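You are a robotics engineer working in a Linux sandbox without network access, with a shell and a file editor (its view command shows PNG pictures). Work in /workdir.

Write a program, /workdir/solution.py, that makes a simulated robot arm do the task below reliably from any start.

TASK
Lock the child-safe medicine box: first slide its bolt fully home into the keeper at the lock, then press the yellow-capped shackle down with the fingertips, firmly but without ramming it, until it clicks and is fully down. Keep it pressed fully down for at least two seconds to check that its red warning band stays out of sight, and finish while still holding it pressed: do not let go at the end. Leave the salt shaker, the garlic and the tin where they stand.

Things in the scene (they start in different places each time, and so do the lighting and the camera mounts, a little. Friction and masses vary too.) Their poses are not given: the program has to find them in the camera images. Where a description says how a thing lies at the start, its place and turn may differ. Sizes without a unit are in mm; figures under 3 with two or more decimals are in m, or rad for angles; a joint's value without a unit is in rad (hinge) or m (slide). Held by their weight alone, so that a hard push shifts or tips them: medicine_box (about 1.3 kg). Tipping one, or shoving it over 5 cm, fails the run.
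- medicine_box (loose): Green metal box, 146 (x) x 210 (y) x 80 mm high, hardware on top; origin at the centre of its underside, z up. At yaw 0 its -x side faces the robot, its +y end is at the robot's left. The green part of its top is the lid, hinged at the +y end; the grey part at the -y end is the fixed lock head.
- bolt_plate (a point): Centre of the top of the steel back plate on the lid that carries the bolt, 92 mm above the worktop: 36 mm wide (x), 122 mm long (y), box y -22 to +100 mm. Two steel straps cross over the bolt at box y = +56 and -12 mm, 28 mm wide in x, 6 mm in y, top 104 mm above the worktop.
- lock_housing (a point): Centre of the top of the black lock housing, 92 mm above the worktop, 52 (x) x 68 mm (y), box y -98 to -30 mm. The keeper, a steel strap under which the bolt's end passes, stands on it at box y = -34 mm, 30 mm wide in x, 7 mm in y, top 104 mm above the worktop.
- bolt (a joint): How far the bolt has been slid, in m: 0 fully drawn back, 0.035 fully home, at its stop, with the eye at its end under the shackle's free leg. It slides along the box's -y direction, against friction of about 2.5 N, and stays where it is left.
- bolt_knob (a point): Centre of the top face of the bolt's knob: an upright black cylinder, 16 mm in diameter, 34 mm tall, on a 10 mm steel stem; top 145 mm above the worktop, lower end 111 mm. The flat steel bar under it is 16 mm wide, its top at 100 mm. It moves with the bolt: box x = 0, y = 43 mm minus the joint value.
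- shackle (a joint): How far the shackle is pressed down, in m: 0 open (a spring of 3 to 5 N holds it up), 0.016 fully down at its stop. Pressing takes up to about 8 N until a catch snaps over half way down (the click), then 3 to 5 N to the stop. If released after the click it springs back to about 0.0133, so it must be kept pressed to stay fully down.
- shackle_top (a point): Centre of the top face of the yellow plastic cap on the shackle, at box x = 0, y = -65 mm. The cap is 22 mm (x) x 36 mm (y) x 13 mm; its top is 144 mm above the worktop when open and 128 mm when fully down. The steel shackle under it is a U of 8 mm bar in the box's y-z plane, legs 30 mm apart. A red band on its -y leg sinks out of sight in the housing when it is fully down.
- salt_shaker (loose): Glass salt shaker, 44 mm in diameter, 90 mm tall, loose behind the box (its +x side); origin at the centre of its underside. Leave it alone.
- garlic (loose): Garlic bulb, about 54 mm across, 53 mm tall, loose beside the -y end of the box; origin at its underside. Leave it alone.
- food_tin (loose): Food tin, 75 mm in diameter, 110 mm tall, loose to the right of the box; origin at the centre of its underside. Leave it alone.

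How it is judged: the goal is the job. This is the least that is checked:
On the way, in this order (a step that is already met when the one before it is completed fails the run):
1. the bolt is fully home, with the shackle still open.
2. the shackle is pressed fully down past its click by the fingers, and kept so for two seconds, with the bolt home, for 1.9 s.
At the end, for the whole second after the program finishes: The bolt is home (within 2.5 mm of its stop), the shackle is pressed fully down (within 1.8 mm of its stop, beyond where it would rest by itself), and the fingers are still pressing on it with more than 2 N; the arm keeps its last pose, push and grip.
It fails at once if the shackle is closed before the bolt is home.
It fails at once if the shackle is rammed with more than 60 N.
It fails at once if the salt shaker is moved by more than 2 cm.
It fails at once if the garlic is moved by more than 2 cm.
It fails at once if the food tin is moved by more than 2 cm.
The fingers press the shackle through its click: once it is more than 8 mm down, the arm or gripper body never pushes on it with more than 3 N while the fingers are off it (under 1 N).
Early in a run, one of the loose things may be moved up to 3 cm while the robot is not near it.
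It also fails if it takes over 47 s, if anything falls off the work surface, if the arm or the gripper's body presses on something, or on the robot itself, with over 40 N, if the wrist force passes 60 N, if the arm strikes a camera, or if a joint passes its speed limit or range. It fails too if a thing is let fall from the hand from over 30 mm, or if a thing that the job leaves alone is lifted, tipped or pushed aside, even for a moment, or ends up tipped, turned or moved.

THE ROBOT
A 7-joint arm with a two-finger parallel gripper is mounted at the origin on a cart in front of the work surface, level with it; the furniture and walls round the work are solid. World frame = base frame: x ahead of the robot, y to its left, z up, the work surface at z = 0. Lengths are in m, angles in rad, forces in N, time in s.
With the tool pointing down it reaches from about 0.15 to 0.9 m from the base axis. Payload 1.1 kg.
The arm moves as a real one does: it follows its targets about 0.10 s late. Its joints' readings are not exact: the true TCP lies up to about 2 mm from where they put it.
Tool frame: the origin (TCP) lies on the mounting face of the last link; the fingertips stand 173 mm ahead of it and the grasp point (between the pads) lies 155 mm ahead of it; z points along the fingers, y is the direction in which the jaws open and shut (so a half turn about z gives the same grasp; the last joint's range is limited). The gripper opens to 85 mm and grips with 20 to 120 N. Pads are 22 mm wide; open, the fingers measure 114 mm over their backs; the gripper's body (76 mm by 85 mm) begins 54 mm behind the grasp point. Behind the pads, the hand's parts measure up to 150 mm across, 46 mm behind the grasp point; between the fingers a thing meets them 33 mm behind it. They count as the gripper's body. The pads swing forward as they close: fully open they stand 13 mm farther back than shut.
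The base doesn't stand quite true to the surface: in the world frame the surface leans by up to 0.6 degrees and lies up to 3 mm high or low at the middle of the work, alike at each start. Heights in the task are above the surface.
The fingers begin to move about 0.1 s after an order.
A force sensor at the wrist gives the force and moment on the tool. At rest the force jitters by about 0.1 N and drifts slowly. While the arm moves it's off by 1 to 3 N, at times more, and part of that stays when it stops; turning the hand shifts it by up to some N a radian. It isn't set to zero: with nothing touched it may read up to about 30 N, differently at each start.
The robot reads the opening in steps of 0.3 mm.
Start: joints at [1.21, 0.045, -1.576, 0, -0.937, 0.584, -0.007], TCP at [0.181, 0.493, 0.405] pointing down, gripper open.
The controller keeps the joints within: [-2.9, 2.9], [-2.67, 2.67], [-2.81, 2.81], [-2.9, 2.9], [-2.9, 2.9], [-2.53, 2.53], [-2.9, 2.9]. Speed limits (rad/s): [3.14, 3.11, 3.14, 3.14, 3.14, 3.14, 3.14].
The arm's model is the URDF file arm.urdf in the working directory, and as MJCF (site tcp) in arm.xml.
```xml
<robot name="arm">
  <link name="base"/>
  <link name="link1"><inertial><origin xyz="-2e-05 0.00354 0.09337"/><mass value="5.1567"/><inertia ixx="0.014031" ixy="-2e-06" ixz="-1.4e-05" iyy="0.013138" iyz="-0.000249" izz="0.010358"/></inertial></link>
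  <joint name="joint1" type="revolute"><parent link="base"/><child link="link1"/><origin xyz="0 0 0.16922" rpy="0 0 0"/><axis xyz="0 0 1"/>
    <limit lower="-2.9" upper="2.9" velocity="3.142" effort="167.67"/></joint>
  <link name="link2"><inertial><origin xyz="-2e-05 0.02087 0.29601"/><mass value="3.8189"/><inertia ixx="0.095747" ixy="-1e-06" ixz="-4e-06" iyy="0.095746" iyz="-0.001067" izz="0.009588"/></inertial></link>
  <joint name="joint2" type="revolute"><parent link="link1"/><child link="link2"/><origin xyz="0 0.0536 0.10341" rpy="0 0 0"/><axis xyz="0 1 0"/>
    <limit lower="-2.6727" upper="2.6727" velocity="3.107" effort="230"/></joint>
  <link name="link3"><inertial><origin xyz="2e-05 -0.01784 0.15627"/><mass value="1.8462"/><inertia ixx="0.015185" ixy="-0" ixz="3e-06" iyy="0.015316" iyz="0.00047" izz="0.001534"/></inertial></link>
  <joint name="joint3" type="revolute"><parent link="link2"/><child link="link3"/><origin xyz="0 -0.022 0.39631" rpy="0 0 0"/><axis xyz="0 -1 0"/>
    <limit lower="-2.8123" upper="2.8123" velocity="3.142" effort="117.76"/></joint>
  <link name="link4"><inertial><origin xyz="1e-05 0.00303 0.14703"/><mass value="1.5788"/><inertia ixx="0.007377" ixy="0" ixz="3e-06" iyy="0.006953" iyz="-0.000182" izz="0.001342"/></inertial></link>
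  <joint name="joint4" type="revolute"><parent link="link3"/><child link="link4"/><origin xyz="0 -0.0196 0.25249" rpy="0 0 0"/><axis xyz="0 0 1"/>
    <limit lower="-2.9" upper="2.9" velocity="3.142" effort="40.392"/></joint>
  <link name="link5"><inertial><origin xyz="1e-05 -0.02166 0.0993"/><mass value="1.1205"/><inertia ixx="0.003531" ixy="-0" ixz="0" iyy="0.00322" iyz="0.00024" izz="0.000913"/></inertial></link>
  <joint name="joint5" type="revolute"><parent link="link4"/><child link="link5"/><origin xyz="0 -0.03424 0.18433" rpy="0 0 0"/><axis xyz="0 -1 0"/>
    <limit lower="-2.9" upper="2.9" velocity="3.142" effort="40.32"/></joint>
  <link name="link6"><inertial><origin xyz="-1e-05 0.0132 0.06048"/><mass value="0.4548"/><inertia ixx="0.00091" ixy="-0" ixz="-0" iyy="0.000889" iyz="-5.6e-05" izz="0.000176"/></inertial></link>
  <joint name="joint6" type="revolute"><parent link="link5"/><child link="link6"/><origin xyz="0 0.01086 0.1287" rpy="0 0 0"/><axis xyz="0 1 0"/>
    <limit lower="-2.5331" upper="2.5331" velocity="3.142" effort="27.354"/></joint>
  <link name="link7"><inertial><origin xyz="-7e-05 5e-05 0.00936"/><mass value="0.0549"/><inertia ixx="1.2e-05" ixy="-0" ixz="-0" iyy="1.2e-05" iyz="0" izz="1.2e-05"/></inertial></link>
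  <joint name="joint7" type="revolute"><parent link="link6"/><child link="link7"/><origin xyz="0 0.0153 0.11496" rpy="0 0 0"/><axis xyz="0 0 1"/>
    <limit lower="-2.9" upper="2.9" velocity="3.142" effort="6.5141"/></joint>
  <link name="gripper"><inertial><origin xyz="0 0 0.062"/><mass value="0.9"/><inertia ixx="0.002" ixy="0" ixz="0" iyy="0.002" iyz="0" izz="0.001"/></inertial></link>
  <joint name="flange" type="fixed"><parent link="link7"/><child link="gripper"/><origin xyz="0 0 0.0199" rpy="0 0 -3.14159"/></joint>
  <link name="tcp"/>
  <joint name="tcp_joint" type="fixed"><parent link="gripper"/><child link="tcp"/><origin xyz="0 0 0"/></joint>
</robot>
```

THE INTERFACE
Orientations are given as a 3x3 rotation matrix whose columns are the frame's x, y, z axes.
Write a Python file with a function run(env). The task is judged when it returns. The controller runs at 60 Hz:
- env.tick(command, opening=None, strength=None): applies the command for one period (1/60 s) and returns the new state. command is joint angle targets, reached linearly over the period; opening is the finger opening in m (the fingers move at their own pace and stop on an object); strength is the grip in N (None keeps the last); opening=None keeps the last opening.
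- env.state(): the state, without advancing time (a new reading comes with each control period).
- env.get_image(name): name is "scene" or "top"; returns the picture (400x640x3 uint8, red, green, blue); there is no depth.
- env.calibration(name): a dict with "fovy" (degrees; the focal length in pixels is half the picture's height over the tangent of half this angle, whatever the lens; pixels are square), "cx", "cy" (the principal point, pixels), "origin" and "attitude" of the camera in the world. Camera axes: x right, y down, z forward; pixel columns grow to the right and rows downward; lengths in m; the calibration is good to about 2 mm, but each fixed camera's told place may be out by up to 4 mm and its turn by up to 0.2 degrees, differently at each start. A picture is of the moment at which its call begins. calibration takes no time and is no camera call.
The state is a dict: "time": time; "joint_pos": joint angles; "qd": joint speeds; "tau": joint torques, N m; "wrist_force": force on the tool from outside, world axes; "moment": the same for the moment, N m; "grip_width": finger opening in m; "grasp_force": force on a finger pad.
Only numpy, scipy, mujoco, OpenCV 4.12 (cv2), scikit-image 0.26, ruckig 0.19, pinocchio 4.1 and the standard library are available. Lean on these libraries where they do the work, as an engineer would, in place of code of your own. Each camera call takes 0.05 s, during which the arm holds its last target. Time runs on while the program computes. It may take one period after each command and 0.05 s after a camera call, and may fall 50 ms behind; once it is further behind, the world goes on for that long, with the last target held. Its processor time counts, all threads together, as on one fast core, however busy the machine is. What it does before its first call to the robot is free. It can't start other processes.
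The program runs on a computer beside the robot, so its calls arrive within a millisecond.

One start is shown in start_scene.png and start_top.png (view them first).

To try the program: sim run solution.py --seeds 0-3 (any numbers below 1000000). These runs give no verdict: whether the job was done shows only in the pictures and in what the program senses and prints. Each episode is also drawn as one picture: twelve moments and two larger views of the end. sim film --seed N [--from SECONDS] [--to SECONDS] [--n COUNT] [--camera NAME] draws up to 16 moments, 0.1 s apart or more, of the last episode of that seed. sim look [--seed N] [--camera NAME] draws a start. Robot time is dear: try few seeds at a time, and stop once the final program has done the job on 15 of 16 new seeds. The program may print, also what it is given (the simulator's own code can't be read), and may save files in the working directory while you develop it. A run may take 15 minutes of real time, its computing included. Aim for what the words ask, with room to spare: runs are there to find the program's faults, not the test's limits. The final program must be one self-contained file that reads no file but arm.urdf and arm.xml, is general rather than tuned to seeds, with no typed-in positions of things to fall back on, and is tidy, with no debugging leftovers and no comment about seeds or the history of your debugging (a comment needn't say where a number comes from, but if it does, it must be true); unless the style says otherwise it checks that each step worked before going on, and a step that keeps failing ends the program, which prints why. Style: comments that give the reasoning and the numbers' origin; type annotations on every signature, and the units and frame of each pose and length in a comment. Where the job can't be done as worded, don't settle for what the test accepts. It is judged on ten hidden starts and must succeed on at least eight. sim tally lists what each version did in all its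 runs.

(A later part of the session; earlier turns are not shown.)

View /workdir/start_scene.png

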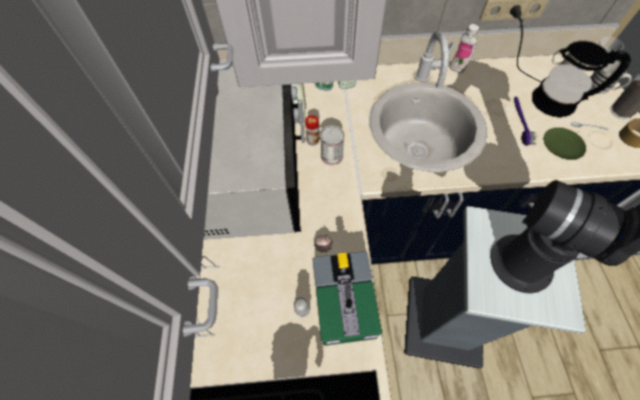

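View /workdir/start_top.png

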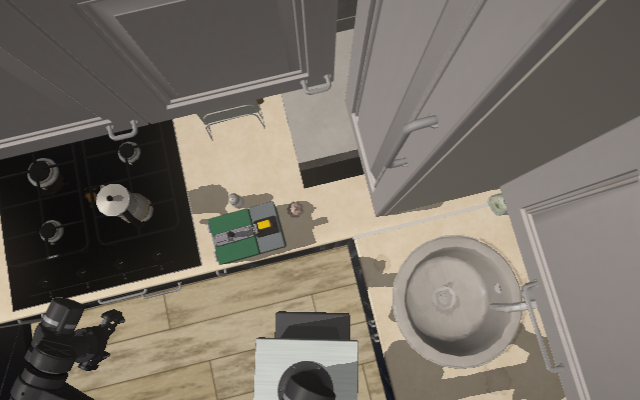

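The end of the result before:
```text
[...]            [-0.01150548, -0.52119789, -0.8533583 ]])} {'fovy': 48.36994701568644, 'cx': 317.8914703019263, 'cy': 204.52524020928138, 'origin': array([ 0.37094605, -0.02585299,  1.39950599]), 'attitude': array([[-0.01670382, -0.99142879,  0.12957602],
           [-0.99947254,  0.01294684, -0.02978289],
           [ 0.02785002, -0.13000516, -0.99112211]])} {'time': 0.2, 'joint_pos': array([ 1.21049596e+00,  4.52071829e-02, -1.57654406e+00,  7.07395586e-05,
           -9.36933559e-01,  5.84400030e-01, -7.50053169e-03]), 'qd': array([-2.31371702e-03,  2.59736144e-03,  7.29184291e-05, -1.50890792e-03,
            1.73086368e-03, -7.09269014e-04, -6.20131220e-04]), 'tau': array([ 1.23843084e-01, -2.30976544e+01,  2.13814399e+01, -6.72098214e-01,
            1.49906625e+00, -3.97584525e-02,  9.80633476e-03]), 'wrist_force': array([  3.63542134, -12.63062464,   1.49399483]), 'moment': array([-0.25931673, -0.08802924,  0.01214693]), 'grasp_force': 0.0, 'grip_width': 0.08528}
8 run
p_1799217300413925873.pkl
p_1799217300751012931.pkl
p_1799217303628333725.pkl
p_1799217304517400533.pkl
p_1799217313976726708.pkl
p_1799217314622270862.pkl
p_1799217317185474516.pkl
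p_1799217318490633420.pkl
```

```bash
cd /workdir; cat > viz.py <<'E'
import pickle,glob,numpy as np,cv2
D=[pickle.load(open(f,'rb')) for f in sorted(glob.glob('data/p_*.pkl'))]
def proj(c,P):
    f=200/np.tan(np.radians(c['fovy'])/2); p=(P-c['origin'])@c['attitude']
    return np.stack([c['cx']+f*p[...,0]/p[...,2],c['cy']+f*p[...,1]/p[...,2]],-1)
if __name__=='__main__':
  for n in('scene','top'):
    T=[]
    for d in D:
        im,c=d[n]; u=proj(c,np.array([.48,.1,.08])).astype(int)
        T.append(cv2.resize(im[u[1]-70:u[1]+70,u[0]-70:u[0]+70] if u[1]<330 else im[-140:,u[0]-70:u[0]+70],None,fx=3.5,fy=3.5,interpolation=cv2.INTER_CUBIC))
        print(n,c['origin'],np.abs(im.astype(float)-d[n+'2']).mean())
    cv2.imwrite(f'pics/c_{n}.png',np.vstack([np.hstack(T[:4]),np.hstack(T[4:8])])[...,::-1])
E
python3 viz.py
```

View /workdir/pics/c_scene.png

View /workdir/pics/c_top.png

```text
scene [0.49423078 0.4512854  0.9607466 ] 1.3123932291666667
scene [0.47895092 0.43347303 0.95612099] 1.27350390625
scene [0.48374605 0.44282348 0.97081887] 1.3611979166666666
scene [0.47486717 0.43158851 0.96667802] 1.3221888020833332
scene [0.49039278 0.45426418 0.98058318] 1.2848294270833334
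scene [0.48488752 0.45987385 0.95818639] 1.2536015625
scene [0.49606156 0.45972666 0.98178479] 1.2023541666666666
scene [0.4655661  0.43848548 0.95424437] 1.2345911458333334
top [ 0.36910178 -0.03582592  1.4033177 ] 0.43474869791666665
top [ 0.36683576 -0.02437303  1.40617155] 0.42797135416666665
top [ 0.36897926 -0.04288867  1.42530871] 0.4306861979166667
top [ 0.35347015 -0.04232629  1.42988093] 0.435296875
top [ 0.37089595 -0.03733524  1.4008035 ] 0.41008203125
top [ 0.34452097 -0.03671361  1.43007405] 0.42826171875
top [ 0.35318813 -0.05593774  1.42963947] 0.42850520833333333
top [ 0.37094605 -0.02585299  1.39950599] 0.4574713541666667
```

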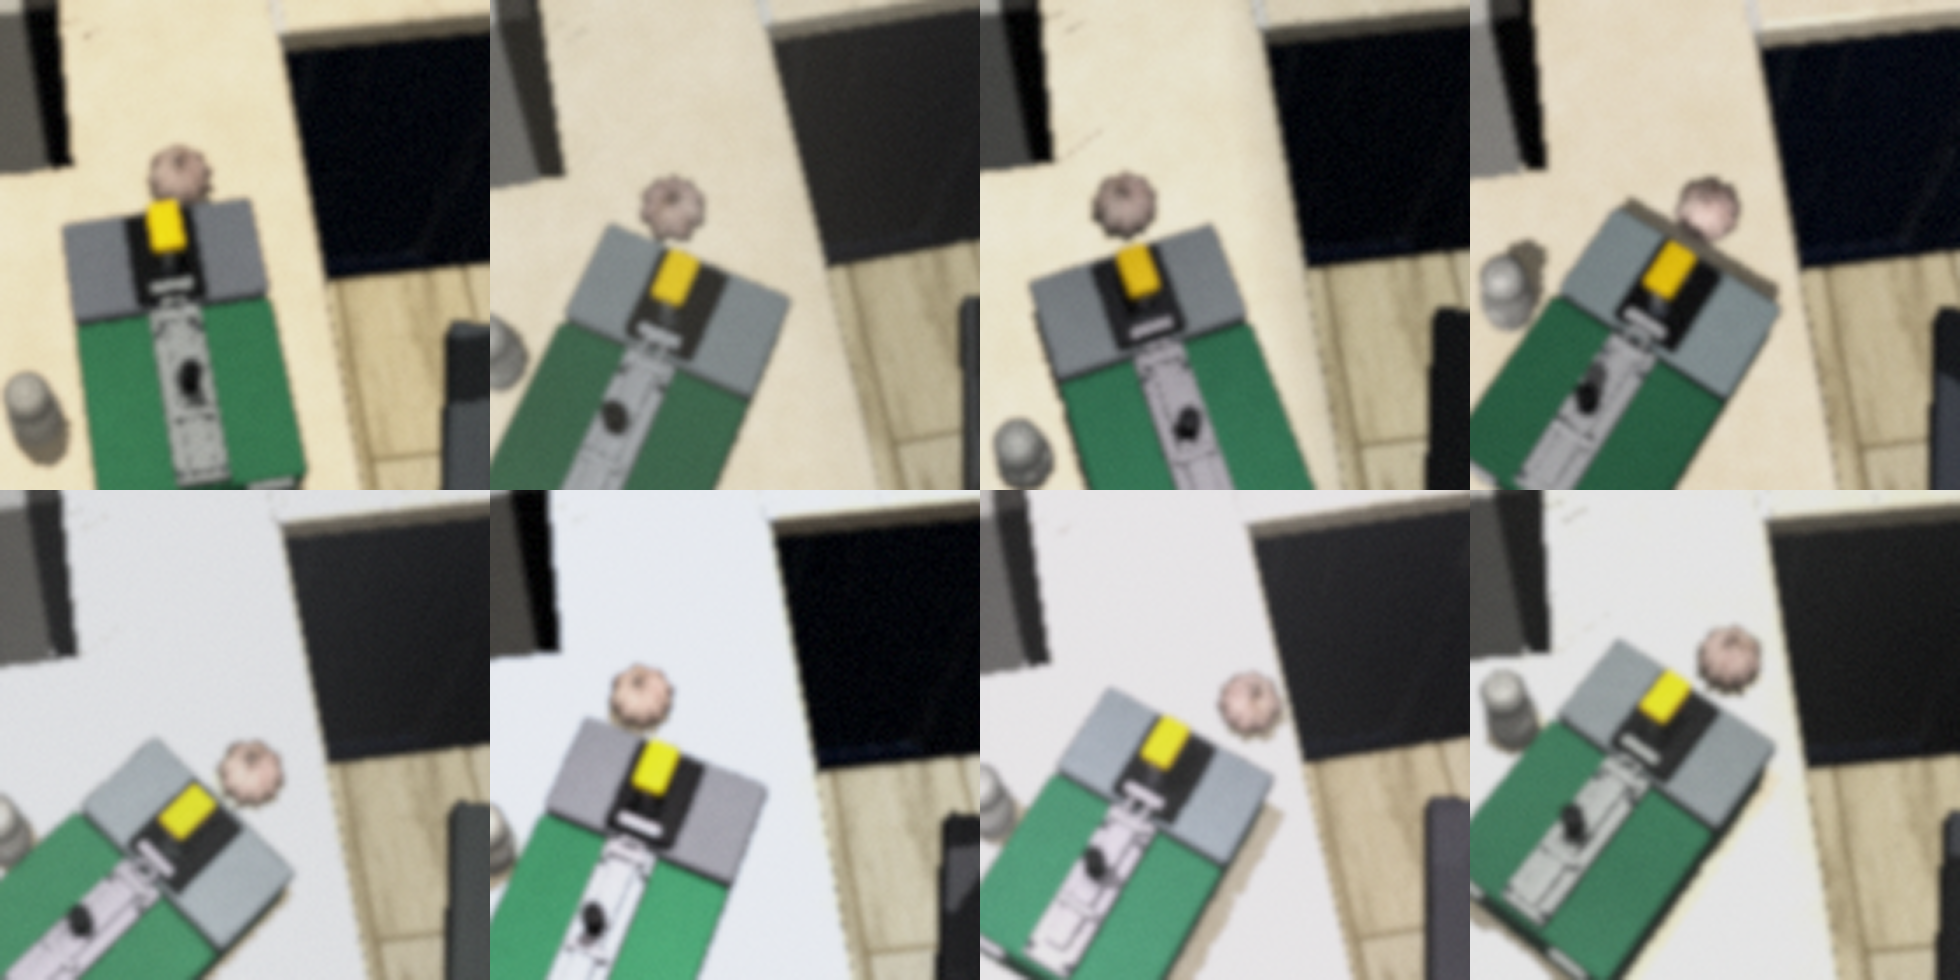

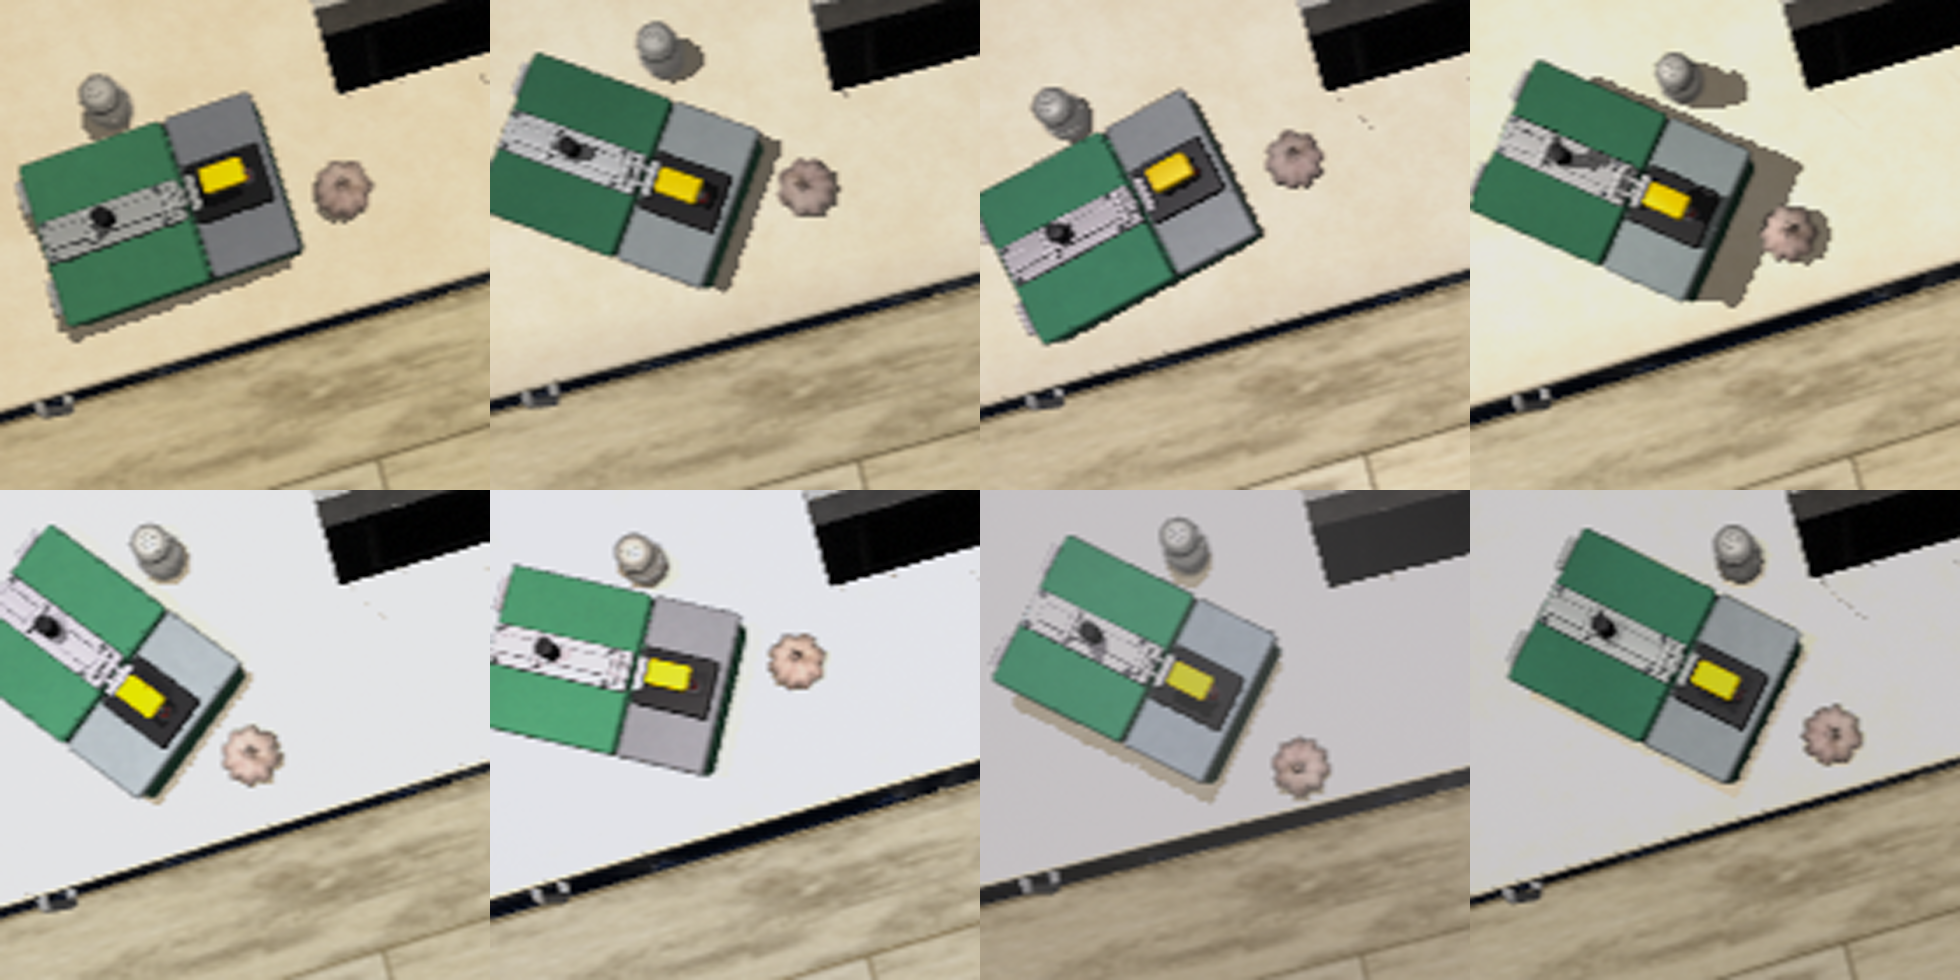

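```bash
cd /workdir; cat > vis.py <<'E'
from __future__ import annotations
from dataclasses import dataclass
import cv2, numpy as np
from scipy.ndimage import map_coordinates
from scipy.optimize import least_squares
from scipy.spatial.transform import Rotation
Array=np.ndarray
LID_Z=0.080; PLATE_Z=0.092; CAP_Y=-0.065; CAP_Z=0.144; KNOB_Y=0.043; KNOB_R=0.008; KNOB_Z=(0.111,0.145); BOLT_TRAVEL=0.035
#<<
@dataclass
class Box:
    """Pose of the medicine box on the worktop."""

    xy: Array   # m, world frame: the centre of its underside
    yaw: float  # rad, about world z

    @property
    def axes(self) -> Array:
        """The box's x, y, z axes as columns, world frame."""
        return Rotation.from_euler("z", self.yaw).as_matrix()

    def to_world(self, points: Array) -> Array:
        """Box frame to world frame, m."""
        return np.asarray(points) @ self.axes.T + np.append(self.xy, 0.0)

    def to_box(self, points: Array) -> Array:
        """World frame to box frame, m."""
        return (np.asarray(points) - np.append(self.xy, 0.0)) @ self.axes


class View:
    """One picture with its pinhole calibration and the colour maps taken from it."""

    def __init__(self, image: Array, calibration: dict) -> None:
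        self.origin = np.asarray(calibration["origin"])      # m, world frame
        self.attitude = np.asarray(calibration["attitude"])  # camera axes, world frame
        self.centre = np.array([calibration["cx"], calibration["cy"]])  # pixels
        self.focal = image.shape[0] / 2 / np.tan(np.radians(calibration["fovy"]) / 2)
        red, green, blue = cv2.split(cv2.GaussianBlur(image.astype(np.float32), (0, 0), 0.6))
        # Differences, not ratios: blur then leaves an edge's steepest point in place.
        self.maps = {"green": green - np.maximum(red, blue),
                     "yellow": np.minimum(red, green) - blue,
                     "bright": (red + green + blue) / 3}

    def sample(self, colour: str, points: Array) -> Array:
        """A colour map's values where points (m, world frame) appear."""
        local = (points - self.origin) @ self.attitude
        pixel = self.centre + self.focal * local[..., :2] / local[..., 2:]
        return map_coordinates(self.maps[colour], [pixel[..., 1], pixel[..., 0]],
                               order=1, mode="nearest")

    def on_plane(self, pixel: Array, height: float) -> Array:
        """World x, y (m) where a pixel's ray meets the plane z = height (m)."""
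        ray = self.attitude @ np.append((pixel - self.centre) / self.focal, 1.0)
        return (self.origin + ray * (height - self.origin[2]) / ray[2])[:2]


def rough_poses(view: View) -> list[Box]:
    """Candidate poses: a cap-sized yellow patch with the green lid beside it."""
    bright = view.maps["bright"]
    yellow = view.maps["yellow"] > np.maximum(0.6 * bright, 40)
    _, _, stats, centres = cv2.connectedComponentsWithStats(yellow.astype(np.uint8))
    lid = np.array([[x, y, LID_Z] for x in (-0.06, -0.04, 0.04, 0.06)
                    for y in np.linspace(-0.015, 0.095, 6)])  # m, box frame
    poses = []
    for area, centre in zip(stats[1:, cv2.CC_STAT_AREA], centres[1:]):
        if not 40 < area < 400:  # pixels; the cap covers about 100 to 200
            continue
        cap = view.on_plane(centre, CAP_Z)
        turns = [Box(cap + CAP_Y * np.array([np.sin(yaw), -np.cos(yaw)]), yaw)
                 for yaw in np.radians(np.arange(-180, 180, 4))]
        greenness = view.sample("green", np.array([box.to_world(lid) for box in turns]))
        share = (greenness > 10).mean(axis=1)
        if share.max() > 0.6:
            best = [box for box, s in zip(turns, share) if s == share.max()]
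            poses.append(Box(np.mean([box.xy for box in best], axis=0), mean_angle([box.yaw for box in best])))
    return poses

def mean_angle(a): return float(np.angle(np.exp(1j*np.array(a)).sum()))

def edge_model():
    E=[]
    for s in (-1,1):
        for y in np.linspace(-0.015,0.095,12):
            E.append(("green",[s*0.073,y,LID_Z],[s,0,0]))
            E.append(("green",[s*0.018,y,PLATE_Z-0.002],[-s,0,0]))
        for x in np.linspace(0.035,0.063,4):
            E.append(("green",[s*x,-0.025,LID_Z],[0,-1,0]))
            E.append(("green",[s*x,0.105,LID_Z],[0,1,0]))
        for y in np.linspace(-0.011,0.011,5):
            E.append(("yellow",[s*0.011,CAP_Y+y,CAP_Z-.003],[s,0,0]))
        for x in np.linspace(-0.005,0.005,5):
            E.append(("yellow",[x,CAP_Y+s*0.018,CAP_Z-.003],[0,s,0]))
    return np.array([e[0] for e in E]),np.array([e[1] for e in E]),np.array([e[2] for e in E],float)
COL,PT,NR=edge_model()
def fit(view,box):
    t=np.arange(-0.009,0.00901,0.0005); mid=(t[1:]+t[:-1])/2
    for it in range(4):
        P=box.to_world(PT[:,None]+t[None,:,None]*NR[:,None])
        prof=np.where((COL=="green")[:,None],view.sample("green",P),view.sample("yellow",P))
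        drop=-np.diff(prof,axis=1)
        w=np.maximum(drop-0.5*drop.max(1,keepdims=True),0)+1e-9
        off=(w*mid).sum(1)/w.sum(1)
        ok=prof[:,:8].max(1)-prof[:,-8:].min(1)>12
        A=np.c_[NR[:,:2],PT[:,0]*NR[:,1]-PT[:,1]*NR[:,0]]
        r=least_squares(lambda d:A[ok]@d-off[ok],np.zeros(3),jac=lambda d:A[ok],loss="soft_l1",f_scale=0.001,gtol=1e-12)
        box=Box(box.to_world([r.x[0],r.x[1],0])[:2],box.yaw+r.x[2])
    return box,off-A@r.x,ok
def bolt(view,box):
    a=np.linspace(0,2*np.pi,12,endpoint=False)
    K=np.array([[r*np.cos(t),KNOB_Y+r*np.sin(t),z] for r in(.003,.007) for t in a for z in np.linspace(*KNOB_Z,4)])
    s=np.arange(-0.012,0.047,0.00025)
    d=view.sample("bright",box.to_world(K[None]-s[:,None,None]*np.array([0,1.,0]))).mean(1)
    return s[d.argmin()],d.min()/np.median(d)
#>>
if __name__=="__main__":
    from viz import D
    import time
    for d in D:
        out=[]
        for n in("scene","top"):
            t0=time.time()
            v=View(*d[n]); c=rough_poses(v); b,res,ok=fit(v,c[0]); out.append(b)
            g={}
            for c_,p,nr,r in zip(COL,PT,NR,res): g.setdefault((c_[0],int(nr[0]),int(nr[1]),round(p[2],3)),[]).append(r)
            print(n[:3],len(c),np.round(b.xy*1e3,1),round(np.degrees(b.yaw),1),'rough',round(np.degrees(c[0].yaw)),ok.mean().round(2),(abs(res)<.0025).mean().round(2),np.round(bolt(v,b),4),[float(round(np.median(x)*1e3,1)) for x in g.values()],round(time.time()-t0,3))
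        print('   diff',np.round((out[0].xy-out[1].xy)*1e3,1))
    print(g.keys())
E
python3 vis.py
cat > tri.py <<'E'
from viz import *
d=D[1]
cv2.imwrite('pics/big.png',np.vstack([cv2.resize(d[n][0],None,fx=2,fy=2,interpolation=cv2.INTER_CUBIC) for n in('scene','top')])[...,::-1])
E
python3 tri.py
```

View /workdir/pics/big.png

```text
sce 1 [521.2 177.3] 17.5 rough 18 1.0 0.86 [0.0028 0.384 ] [-2.5, -0.6, -1.2, -3.6, 0.6, 0.2, -1.7, -0.7, 0.6, -0.0] 0.034
top 1 [515.8 177. ] 18.0 rough 18 1.0 1.0 [0.0028 0.2864] [1.1, -0.5, 0.8, -0.5, -0.5, -1.1, 0.2, -0.8, -0.0, 0.9] 0.019
   diff [5.4 0.3]
sce 1 [541.9 207.4] -19.2 rough -18 1.0 0.94 [0.011  0.4493] [-0.7, -0.8, -0.9, -2.8, 0.2, -0.4, -1.5, -1.3, 0.7, -0.5] 0.017
top 1 [549.2 205. ] -19.3 rough -20 1.0 1.0 [0.0125 0.4161] [-0.2, -0.3, -0.7, -2.0, -0.2, -0.6, -0.3, -0.6, -0.5, 0.2] 0.014
   diff [-7.4  2.4]
sce 1 [511.  205.8] 26.8 rough 26 1.0 0.93 [0.001  0.3727] [-1.1, -1.2, -0.7, -3.5, 0.7, -0.7, -0.2, -0.6, 0.0, -0.4] 0.016
top 1 [508.5 199.6] 27.4 rough 28 1.0 0.88 [0.0025 0.3437] [2.9, -0.2, -0.1, -1.4, -0.3, -1.0, 0.3, -0.7, 0.2, 0.9] 0.018
   diff [2.5 6.2]
sce 1 [538.7 202.6] -24.8 rough -26 1.0 0.92 [0.0105 0.3772] [-0.4, -0.7, -1.8, -3.9, 0.3, 0.2, -1.2, -1.8, 0.6, 0.0] 0.014
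top 1 [543.6 196. ] -25.1 rough -26 1.0 1.0 [0.0103 0.4505] [0.1, 0.1, -1.4, -1.8, -0.4, -0.5, -0.2, -0.3, -0.7, -0.4] 0.014
   diff [-4.9  6.6]
sce 1 [553.8 232.6] -36.9 rough -38 1.0 0.92 [0.0075 0.3988] [0.7, -0.3, -1.2, -2.7, 0.1, -0.2, -0.8, -1.9, 0.6, 0.1] 0.015
top 1 [552.3 231.1] -37.9 rough -38 1.0 0.93 [0.01   0.3495] [-1.3, -0.3, -0.9, -2.9, -0.1, -0.7, -1.2, -0.4, -0.4, 0.0] 0.016
   diff [1.5 1.5]
sce 1 [547.3 217.8] -13.3 rough -14 1.0 0.82 [0.     0.3779] [-1.9, -1.3, -0.9, -3.4, 1.1, -0.8, -2.7, -1.1, 0.8, -0.0] 0.015
top 1 [543.2 215.1] -13.6 rough -14 1.0 0.95 [0.0013 0.3406] [-1.2, -0.2, -0.5, -2.5, -0.4, -0.4, -1.3, -0.4, -0.4, 0.8] 0.014
   diff [4.1 2.7]
sce 1 [551.1 189.8] -24.2 rough -24 1.0 0.87 [0.012  0.4295] [0.8, -0.4, -1.0, -2.9, 0.2, -0.8, -0.4, -2.4, 1.0, -0.1] 0.014
top 1 [548.9 186. ] -24.6 rough -26 1.0 0.98 [0.0128 0.5102] [-0.3, -0.4, -0.8, -2.3, -0.1, -0.5, -0.7, -0.7, -0.2, 0.0] 0.014
   diff [2.2 3.8]
sce 1 [548.6 157.8] -26.5 rough -26 1.0 0.9 [0.0035 0.4086] [-0.2, -0.9, -1.4, -3.8, 0.1, -0.8, -1.7, -2.0, 0.2, -0.6] 0.014
top 1 [552.  153.7] -26.9 rough -26 1.0 1.0 [0.005  0.3724] [-0.2, -0.4, -0.4, -1.7, 0.2, -0.3, 0.1, -0.4, -0.3, 0.7] 0.018
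   diff [-3.3  4.1]
dict_keys([('g', -1, 0, np.float64(0.08)), ('g', 1, 0, np.float64(0.09)), ('g', 0, -1, np.float64(0.08)), ('g', 0, 1, np.float64(0.08)), ('y', -1, 0, np.float64(0.141)), ('y', 0, -1, np.float64(0.141)), ('g', 1, 0, np.float64(0.08)), ('g', -1, 0, np.float64(0.09)), ('y', 1, 0, np.float64(0.141)), ('y', 0, 1, np.float64(0.141))])
```

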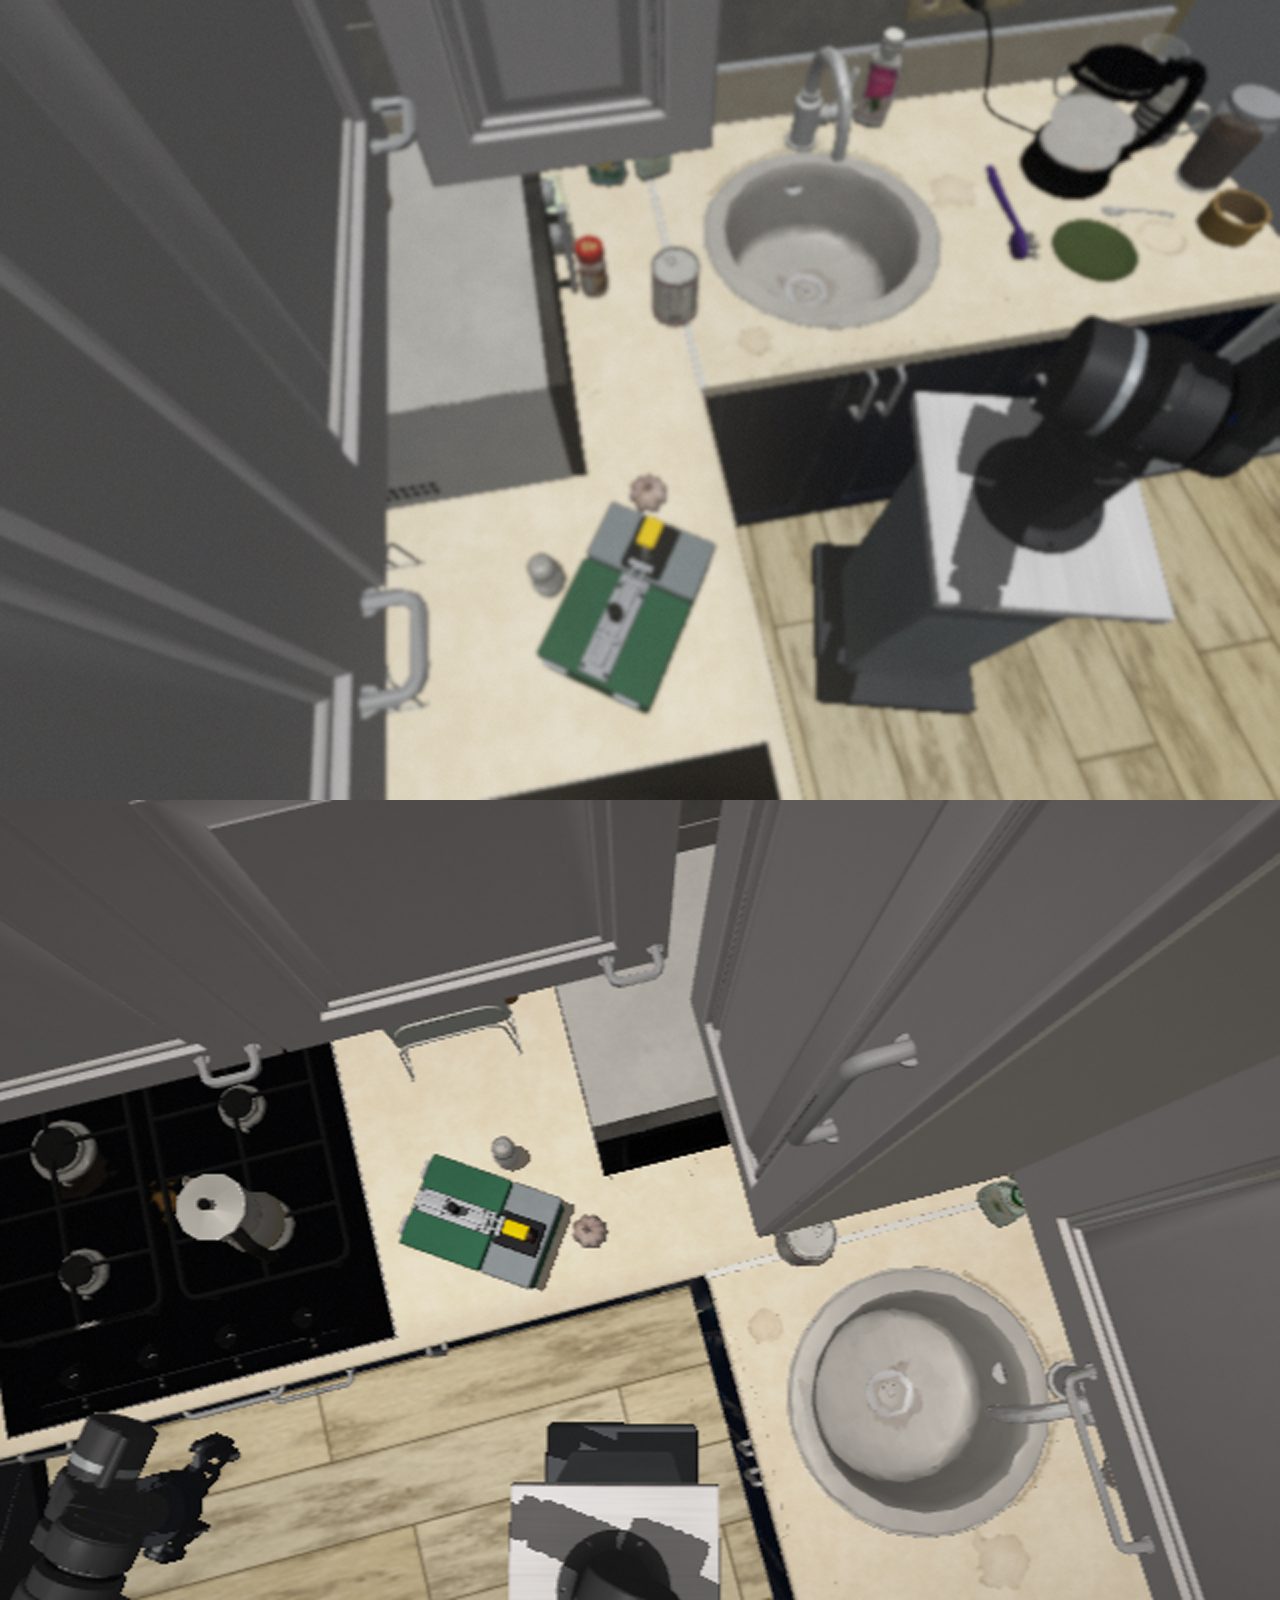

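```bash
cd /workdir; cat > tri.py <<'E'
from viz import *
from vis import View
import mujoco
d=D[1]; a=View(*d['scene']); b=View(*d['top'])
def ray(v,p): r=v.attitude@np.append((np.array(p)/2-v.centre)/v.focal,1); return r/np.linalg.norm(r)
for n,p,q in[('h1a',(418,600),(255,272)),('h1b',(418,700),(208,282)),('h2a',(410,105),(658,172)),('h2b',(410,143),(612,182)),('corner',(712,147),(760,435)),('micro_bot',(585,473),(605,375)),('micro_top',(548,385),(595,330))]:
    r,s=ray(a,p),ray(b,q); t=np.linalg.lstsq(np.c_[r,-s],b.origin-a.origin,rcond=None)[0]
    print(n,(a.origin+t[0]*r).round(3),(b.origin+t[1]*s).round(3))
m=mujoco.MjModel.from_xml_path('arm.xml'); dd=mujoco.MjData(m); dd.qpos[:]=d['state']['joint_pos']; mujoco.mj_kinematics(m,dd)
print(dd.xpos.round(3),dd.site_xmat.reshape(3,3).round(3))
E
python3 tri.py
```

```text
h1a [0.62  0.343 0.565] [0.626 0.343 0.567]
h1b [0.61  0.391 0.558] [0.618 0.391 0.56 ]
h2a [ 0.722 -0.05   0.566] [ 0.73  -0.049  0.57 ]
h2b [ 0.71  -0.005  0.567] [ 0.719 -0.004  0.571]
corner [ 0.475 -0.163  0.438] [ 0.484 -0.164  0.439]
micro_bot [0.625 0.02  0.009] [0.631 0.019 0.01 ]
micro_top [0.641 0.025 0.259] [0.644 0.025 0.259]
[[ 0.     0.     0.   ]
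 [ 0.     0.     0.169]
 [-0.05   0.019  0.273]
 [-0.023  0.028  0.669]
 [ 0.084  0.257  0.656]
 [ 0.181  0.417  0.646]
 [ 0.196  0.487  0.539]
 [ 0.181  0.493  0.424]
 [ 0.181  0.492  0.404]] [[ 0.346  0.938 -0.001]
 [ 0.938 -0.346 -0.001]
 [-0.001 -0.    -1.   ]]
```

```bash
cd /workdir; cat > solution.py <<'E'
"""Lock the medicine box: slide its bolt home, then press the shackle and keep it pressed.

Units are m, rad, N and s unless noted. The world frame is the robot's base frame. The box
frame has its origin at the centre of the box's underside, z up, and the lock at its -y end.

The hand points straight down and its jaws open along the bolt. They straddle the knob and
the rear pad pushes it: the knob is never gripped, so a sideways error in the measured pose
cannot drag the box. The cameras then confirm that the bolt is home, and only after that do
the shut fingertips press the cap, under force control.
"""
from __future__ import annotations

from dataclasses import dataclass
from typing import Any, Callable

import cv2
import mujoco
import numpy as np
from ruckig import InputParameter, Ruckig, Trajectory
from scipy.ndimage import map_coordinates
from scipy.optimize import least_squares
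from scipy.spatial.transform import Rotation, Slerp
from scipy.stats import circmean

Array = np.ndarray

# The box, from the task description (m, box frame).
BOX_HALF_X, BOX_HALF_Y, LID_Z = 0.073, 0.105, 0.080
PLATE_HALF_X, PLATE_Z = 0.018, 0.092
KNOB_Y, KNOB_RADIUS, KNOB_BOTTOM_Z, KNOB_TOP_Z = 0.043, 0.008, 0.111, 0.145
CAP_Y, CAP_HALF_X, CAP_HALF_Y, CAP_Z = -0.065, 0.011, 0.018, 0.144
BOLT_TRAVEL, SHACKLE_TRAVEL = 0.035, 0.016
# The lid's green ends here (m, box y); measured in the pictures.
LID_FRONT_Y = -0.025

# The robot, from its description.
PERIOD = 1 / 60     # s
TIP_OFFSET = 0.173  # m, tool z: from the TCP to the shut fingertips
TIME_LIMIT = 47.0   # s

# Joint 6 is held here (rad). That lays the wrist back, low and clear of the wall cabinets,
# and leaves six joints for the six freedoms of the hand.
WRIST_BEND = 1.1
# Fingertip height for travel (m, world z): 30 mm above the knob, the tallest thing nearby.
TRAVEL_Z = KNOB_TOP_Z + 0.030
# The hand waits this far short of the box (m, world x), out of both cameras' lines of sight.
STANDOFF = 0.23
# Bound on where the box seems to be against where the fingers find it (m). Each camera may be
# out by 4 mm and 0.2 degrees; averaging the two leaves about 6 mm, and the arm adds 2 mm.
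POSE_ERROR = 0.008

# Jaw opening round the knob (m): 12 mm free on either side on the way down, and with the
# bolt home the front finger (14.5 mm thick) is still 8 mm short of the cap.
STRADDLE = 0.040
# Commanded fingertip height for the push (m, world z): 14 mm above the straps, and the pad
# covers most of the knob.
PUSH_Z = 0.118
# The bolt counts as home when seen within this of its stop (m): inside the 2.5 mm allowed.
HOME_TOLERANCE = 0.002

# Holding force (N): twice the 8 N of the click, a quarter of the 60 N that counts as ramming.
PRESS_FORCE = 16.0
HOLD_TIME = 3.0  # s: the two seconds asked for, and one to spare


class StepFailed(Exception):
    """A step did not work; the message says why."""


# ------------------------------------------------------------------------------------ vision

@dataclass
class Box:
    """Pose of the medicine box on the worktop."""

    xy: Array   # m, world frame: the centre of its underside
    yaw: float  # rad, about world z

    @property
    def axes(self) -> Array:
        """The box's x, y and z axes as columns, world frame."""
        return Rotation.from_euler("z", self.yaw).as_matrix()

    @property
    def hand_attitude(self) -> Array:
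        """Tool axes as columns, world frame: fingers down, jaws opening along the bolt."""
        return self.axes @ np.diag([1.0, -1.0, -1.0])

    def to_world(self, points: Array | list) -> Array:
        """Points (m) from the box frame to the world frame."""
        return np.asarray(points) @ self.axes.T + np.append(self.xy, 0.0)

    def to_box(self, points: Array) -> Array:
        """Points (m) from the world frame to the box frame."""
        return (points - np.append(self.xy, 0.0)) @ self.axes


def mean_pose(boxes: list[Box]) -> Box:
    """The average of several estimates of the box's pose."""
    return Box(np.mean([box.xy for box in boxes], axis=0),
               float(circmean([box.yaw for box in boxes], np.pi, -np.pi)))


class View:
    """One picture, as colour maps, with its pinhole calibration."""

    def __init__(self, image: Array, calibration: dict[str, Any]) -> None:
        self.origin = np.asarray(calibration["origin"])      # m, world frame
        self.attitude = np.asarray(calibration["attitude"])  # camera axes, world frame
        self.centre = np.array([calibration["cx"], calibration["cy"]])  # pixels
        self.focal = image.shape[0] / 2 / np.tan(np.radians(calibration["fovy"]) / 2)  # pixels
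        red, green, blue = cv2.split(cv2.GaussianBlur(image.astype(np.float32), (0, 0), 0.6))
        # Differences, not ratios: blur would shift a ratio's edge towards its darker side.
        self.maps = {"green": green - np.maximum(red, blue),
                     "yellow": np.minimum(red, green) - blue,
                     "bright": (red + green + blue) / 3}

    def sample(self, colour: str, points: Array) -> Array:
        """A colour map's values where the points (m, world frame) appear."""
        local = (points - self.origin) @ self.attitude
        pixel = self.centre + self.focal * local[..., :2] / local[..., 2:]
        return map_coordinates(self.maps[colour], [pixel[..., 1], pixel[..., 0]],
                               order=1, mode="nearest")

    def on_plane(self, pixel: Array, height: float) -> Array:
        """World x and y (m) where a pixel's ray meets the plane world z = height (m)."""
        ray = self.attitude @ np.append((pixel - self.centre) / self.focal, 1.0)
        return (self.origin + ray * (height - self.origin[2]) / ray[2])[:2]


def rough_poses(view: View) -> list[Box]:
    """Candidate poses: each cap-sized yellow patch that has a green lid beside it."""
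    # The cap is almost pure yellow; the cream worktop's yellowness is a fifth of its brightness.
    yellow = view.maps["yellow"] > np.maximum(0.6 * view.maps["bright"], 40)
    _, _, stats, centres = cv2.connectedComponentsWithStats(yellow.astype(np.uint8))
    lid = np.array([[x, y, LID_Z] for x in (-0.06, -0.04, 0.04, 0.06)
                    for y in np.linspace(-0.015, 0.095, 6)])  # m, box frame
    poses = []
    for area, centre in zip(stats[1:, cv2.CC_STAT_AREA], centres[1:]):
        if not 40 < area < 400:  # pixels: the cap spans roughly 9 by 14
            continue
        cap = view.on_plane(centre, CAP_Z)
        turns = [Box(cap + CAP_Y * np.array([np.sin(yaw), -np.cos(yaw)]), yaw)
                 for yaw in np.radians(np.arange(-180, 180, 4))]
        greenness = view.sample("green", np.array([box.to_world(lid) for box in turns]))
        share = (greenness > 10).mean(axis=1)
        if share.max() > 0.6:
            poses.append(mean_pose([box for box, s in zip(turns, share) if s == share.max()]))
    return poses


def colour_edges() -> tuple[Array, Array, Array]:
    """Points on the edges of the lid, the plate and the cap.

    Returns whether each borders green (else yellow), the points (m, box frame), and the unit
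    normals (box frame) that lead out of the colour.
    """
    cap_z = CAP_Z - 0.003  # a little low, as the cap's sides are yellow too
    edges = []
    for side in (-1, 1):
        for y in np.linspace(-0.015, 0.095, 12):
            edges.append((True, [side * BOX_HALF_X, y, LID_Z], [side, 0, 0]))
            edges.append((True, [side * PLATE_HALF_X, y, PLATE_Z], [-side, 0, 0]))
        for x in side * np.linspace(0.035, 0.063, 4):
            edges.append((True, [x, LID_FRONT_Y, LID_Z], [0, -1, 0]))
            edges.append((True, [x, BOX_HALF_Y, LID_Z], [0, 1, 0]))
        for along in np.linspace(-0.5, 0.5, 5):
            edges.append((False, [side * CAP_HALF_X, CAP_Y + along * CAP_HALF_Y, cap_z],
                          [side, 0, 0]))
            edges.append((False, [along * CAP_HALF_X, CAP_Y + side * CAP_HALF_Y, cap_z],
                          [0, side, 0]))
    is_green, points, normals = zip(*edges)
    return np.array(is_green), np.array(points), np.array(normals, dtype=float)


def refine_pose(view: View, box: Box) -> Box | None:
    """Fit the box's colour edges to the picture; None if too few of them are found."""
    is_green, points, normals = colour_edges()
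    across = np.linspace(-0.009, 0.009, 37)  # m along each normal: about three pixels each way
    midway = (across[1:] + across[:-1]) / 2
    # How far each edge moves along its normal per unit of box x, box y and yaw.
    jacobian = np.column_stack([normals[:, :2], np.cross(points, normals)[:, 2]])
    for _ in range(4):
        probes = box.to_world(points[:, None] + across[:, None] * normals[:, None])
        profile = np.where(is_green[:, None], view.sample("green", probes),
                           view.sample("yellow", probes))
        drop = -np.diff(profile, axis=1)
        steepest = np.maximum(drop - 0.5 * drop.max(axis=1, keepdims=True), 0) + 1e-9
        offset = (steepest * midway).sum(axis=1) / steepest.sum(axis=1)  # m
        seen = profile[:, :8].max(axis=1) - profile[:, -8:].min(axis=1) > 12  # grey levels
        if seen.mean() < 0.7:
            return None
        fit = least_squares(lambda step: jacobian[seen] @ step - offset[seen], np.zeros(3),
                            loss="soft_l1", f_scale=0.001, gtol=1e-12)
        box = Box(box.to_world([fit.x[0], fit.x[1], 0.0])[:2], box.yaw + fit.x[2])
    on_model = np.abs(fit.fun) < 0.003  # m: about one pixel
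    return box if on_model.sum() > 0.7 * len(points) else None


def bolt_position(view: View, box: Box) -> float | None:
    """How far the bolt is slid (m): where the knob's shape is darkest on the steel plate.

    It is measured against the box in the same picture, so the camera's error cancels.
    """
    knob = np.array([[radius * np.cos(angle), KNOB_Y + radius * np.sin(angle), z]
                     for radius in (0.003, 0.007)
                     for angle in np.linspace(0, 2 * np.pi, 12, endpoint=False)
                     for z in np.linspace(KNOB_BOTTOM_Z, KNOB_TOP_Z, 4)])  # m, box frame
    slides = np.arange(-0.010, BOLT_TRAVEL + 0.010, 0.00025)  # m
    shapes = knob - slides[:, None, None] * np.array([0.0, 1.0, 0.0])
    brightness = view.sample("bright", box.to_world(shapes)).mean(axis=1)
    if brightness.min() > 0.7 * brightness.max():
        return None
    return float(slides[brightness.argmin()])


def look(env: Any) -> tuple[Box, float] | None:
    """The box's pose and the bolt's position (m), averaged over the cameras that see them."""
    boxes, bolts = [], []
    for view in [View(env.get_image(name), env.calibration(name)) for name in ("scene", "top")]:
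        for rough in rough_poses(view):
            box = refine_pose(view, rough)
            bolt = None if box is None else bolt_position(view, box)
            if bolt is not None:
                boxes.append(box)
                bolts.append(bolt)
                break
    # Cameras that disagree by more than their errors allow have caught the box on the move.
    if not boxes or np.linalg.norm(boxes[0].xy - boxes[-1].xy) > 2 * POSE_ERROR:
        return None
    return mean_pose(boxes), float(np.mean(bolts))


# ------------------------------------------------------------------------------------ motion

class Arm:
    """Steers the point between the shut fingertips, called the tip, and reads the wrist force."""

    def __init__(self, env: Any) -> None:
        self.env = env
        self.model = mujoco.MjModel.from_xml_path("arm.xml")
        self.data = mujoco.MjData(self.model)
        self.site = self.model.site("tcp").id
        self.state = env.state()
        self.joints = np.array(self.state["joint_pos"])  # rad, as last commanded
        # The commanded tip (m) and tool axes, world frame.
        self.target, self.attitude = self.forward(self.joints)
        self.force_zero = np.array(self.state["wrist_force"])  # N, world axes

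    @property
    def tip(self) -> Array:
        """Where the joints' readings put the tip (m, world frame)."""
        return self.forward(self.state["joint_pos"])[0]

    @property
    def force(self) -> Array:
        """The force on the hand since it was last zeroed (N, world axes)."""
        return self.state["wrist_force"] - self.force_zero

    def forward(self, joints: Array) -> tuple[Array, Array]:
        """The tip (m) and the tool axes, world frame, for joint angles (rad)."""
        self.data.qpos[:] = joints
        mujoco.mj_kinematics(self.model, self.data)
        attitude = self.data.site_xmat[self.site].reshape(3, 3).copy()
        return self.data.site_xpos[self.site] + TIP_OFFSET * attitude[:, 2], attitude

    def inverse(self, tip: Array, attitude: Array, bend: float) -> Array:
        """Joint angles (rad) for a tip (m) and tool axes, world frame, with joint 6 at bend."""
        joints = self.joints.copy()
        joints[5] = bend
        free = [0, 1, 2, 3, 4, 6]
        jacobian = np.zeros((6, 7))
        for _ in range(20):
            now_tip, now_attitude = self.forward(joints)
            error = np.append(tip - now_tip,
                              Rotation.from_matrix(attitude @ now_attitude.T).as_rotvec())
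            if np.abs(error).max() < 1e-6:
                break
            mujoco.mj_comPos(self.model, self.data)
            mujoco.mj_jac(self.model, self.data, jacobian[:3], jacobian[3:], now_tip,
                          self.model.site_bodyid[self.site])
            joints[free] += np.linalg.solve(jacobian[:, free], error)
        low, high = self.model.jnt_range.T
        too_fast = np.abs(joints - self.joints).max() > 2.5 * PERIOD  # the limit is 3.1 rad/s
        if np.abs(error).max() > 1e-4 or too_fast or np.any((joints < low) | (joints > high)):
            raise StepFailed(f"the arm cannot reach {tip.round(3)} m")
        return joints

    def step(self, tip: Array, attitude: Array | None = None, bend: float = WRIST_BEND) -> None:
        """Command a tip (m) and tool axes, world frame, for one period."""
        attitude = self.attitude if attitude is None else attitude
        self.joints = self.inverse(tip, attitude, bend)
        self.target, self.attitude = tip, attitude
        self.state = self.env.tick(self.joints)

    def wait(self, duration: float) -> None:
        """Hold the commanded pose for a duration (s)."""
        for _ in range(round(duration / PERIOD)):
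            self.state = self.env.tick(self.joints)

    def set_jaws(self, opening: float) -> None:
        """Start the fingers towards an opening (m); a 40 N grip keeps them firm."""
        self.state = self.env.tick(self.joints, opening, 40.0)

    def settle(self) -> None:
        """Let the arm catch up with its target, then zero the force; touch nothing meanwhile."""
        self.wait(0.3)
        readings = []
        for _ in range(10):
            self.wait(PERIOD)
            readings.append(self.state["wrist_force"])
        self.force_zero = np.mean(readings, axis=0)

    def move(self, tip: Array, speed: float, attitude: Array | None = None,
             stop: Callable[[], bool] | None = None) -> bool:
        """Go straight to a tip (m) and tool axes, world frame, at up to speed (m/s).

        Returns False if stop() cut the move short.
        """
        start, start_bend = self.target, self.joints[5]
        turn = Rotation.from_matrix([self.attitude, self.attitude if attitude is None else attitude])
        slerp = Slerp([0, 1], turn)
        # Turning counts as distance, 0.25 m to the radian, so one profile paces both.
        length = max(np.linalg.norm(tip - start), 0.25 * (turn[1] * turn[0].inv()).magnitude(),
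                     0.25 * abs(WRIST_BEND - start_bend), 1e-4)
        limits, profile = InputParameter(1), Trajectory(1)
        limits.current_position, limits.target_position = [0.0], [length]
        limits.max_velocity, limits.max_acceleration, limits.max_jerk = [speed], [0.6], [4.0]
        Ruckig(1).calculate(limits, profile)
        for time in np.arange(PERIOD, profile.duration + PERIOD, PERIOD):
            share = np.clip(profile.at_time(min(time, profile.duration))[0][0] / length, 0, 1)
            self.step(start + share * (tip - start), slerp(share).as_matrix(),
                      start_bend + share * (WRIST_BEND - start_bend))
            if stop is not None and stop():
                return False
        return True

    def travel(self, tip: Array, attitude: Array) -> None:
        """Move through free space to a tip (m) and tool axes, world frame, then settle."""
        # 20 N is well above the sensor's error in motion and half of what fails the task.
        if not self.move(tip, 0.25, attitude, lambda: np.linalg.norm(self.force) > 20):
            raise StepFailed("the hand met something on its way")
        self.settle()

    def rise(self) -> None:
        """Lift the tip straight up to the travel height."""
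        self.move(np.append(self.target[:2], TRAVEL_Z), 0.10)


# -------------------------------------------------------------------------------------- task

def find_box(arm: Arm) -> tuple[Box, float]:
    """Look until two looks running agree; returns the box's pose and the bolt's position (m)."""
    before = None
    for _ in range(10):
        now = look(arm.env)
        if now and before and np.linalg.norm(now[0].xy - before[0].xy) < 0.002:
            return mean_pose([before[0], now[0]]), (before[1] + now[1]) / 2
        before = now
        arm.wait(0.1)
    raise StepFailed("the cameras do not show the box standing still")


def stand_by(arm: Arm, box: Box) -> None:
    """Wait beside the box, on the robot's side, where both cameras can see all of it."""
    arm.travel(np.array([box.xy[0] - STANDOFF, box.xy[1], TRAVEL_Z]), box.hand_attitude)


def push_bolt(arm: Arm, box: Box, bolt: float) -> None:
    """Straddle the knob, which is slid by bolt (m), and push it until the bolt meets its stop."""
    knob_y = KNOB_Y - bolt  # m, box frame
    arm.set_jaws(STRADDLE)
    arm.travel(box.to_world([0, knob_y, TRAVEL_Z]), box.hand_attitude)
    if not arm.move(box.to_world([0, knob_y, PUSH_Z]), 0.04, stop=lambda: arm.force[2] > 6):
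        print("a finger landed on something beside the knob")
        arm.rise()
        return
    arm.settle()
    end_y = KNOB_Y - BOLT_TRAVEL + KNOB_RADIUS - STRADDLE / 2
    arm.move(box.to_world([0, end_y - POSE_ERROR, PUSH_Z]), 0.012,
             stop=lambda: arm.force @ box.axes[:, 1] > 7)
    arm.move(arm.tip + 0.008 * box.axes[:, 1], 0.04)
    arm.rise()


def press_shackle(arm: Arm, box: Box) -> None:
    arm.set_jaws(0.0)
    arm.travel(box.to_world([0, CAP_Y, TRAVEL_Z]), box.hand_attitude)
    arm.move(box.to_world([0, CAP_Y, CAP_Z + 0.010]), 0.05)
    arm.settle()
    for _ in range(60 * 8):
        speed = np.clip(0.0005 * (PRESS_FORCE - arm.force[2]), -0.008, 0.008)
        arm.step(arm.target - [0, 0, speed * PERIOD])
        if arm.tip[2] < 0.118: break


def run(env: Any) -> None:
    arm = Arm(env)
    box, bolt = find_box(arm); print(box, bolt, arm.state["time"])
    stand_by(arm, box)
    box, bolt = find_box(arm); print(box, bolt, arm.state["time"])
    push_bolt(arm, box, bolt)
    stand_by(arm, box)
    box, bolt = find_box(arm); print(box, bolt, arm.state["time"])
    if bolt > 0.032:
        press_shackle(arm, box)
E
cat > mk.sh <<'E'
# builds dev.py = solution + logging wrapper
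cat solution.py > dev.py
cat >> dev.py <<'X'

_run=run
def run(env):
    import pickle,time
    L=[];I=[]
    class W:
        def tick(s,*a,**k):
            st=env.tick(*a,**k); L.append((np.array(a[0]),st)); return st
        def state(s): return env.state()
        def calibration(s,n): return env.calibration(n)
        def get_image(s,n):
            im=env.get_image(n); I.append((n,env.state()['time'],im,env.calibration(n))); return im
    w=W()
    try: _run(w)
    finally:
        w.get_image('scene'); w.get_image('top')
        c=env.calibration('top')['origin']
        name='data/r_%d.pkl'%time.time_ns(); print(name)
        pickle.dump((L,I),open('/workdir/'+name,'wb'))
X
E
sh mk.sh; sim run dev.py --seeds 0-1
```

```text
seed 0: ran (27.17 s, 0.05 s of it while the program computed)
  peaks (forces smoothed over 0.04 s; joint_speed as a share of its limit): {'wrist_N': 17.98, 'joint_speed': 0.21}
  printed:
    Box(xy=array([0.54547057, 0.20624843]), yaw=-0.33467439346897443) 0.011687500000000019 0.2
    Box(xy=array([0.54546943, 0.20624733]), yaw=-0.3348512680452962) 0.011687500000000019 3.1
    Box(xy=array([0.54433931, 0.20142925]), yaw=-0.34053083494882097) 0.03675000000000004 14.5667
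    data/r_1799217659020865396.pkl
seed 1: ran (27.48 s, 0.05 s of it while the program computed)
  peaks (forces smoothed over 0.04 s; joint_speed as a share of its limit): {'wrist_N': 17.75, 'joint_speed': 0.23}
  printed:
    Box(xy=array([0.51851941, 0.17720255]), yaw=0.3100001526917531) 0.002750000000000011 0.2
    Box(xy=array([0.51852941, 0.1771914 ]), yaw=0.3099271167653592) 0.002750000000000011 2.8833
    Box(xy=array([0.51867919, 0.17694888]), yaw=0.3103376835433642) 0.03412500000000004 14.7333
    data/r_1799217658876806102.pkl
seed 0 drawn, picture: /workdir/pics/film_10_0.png
seed 1 drawn, picture: /workdir/pics/film_10_1.png
2 run
```

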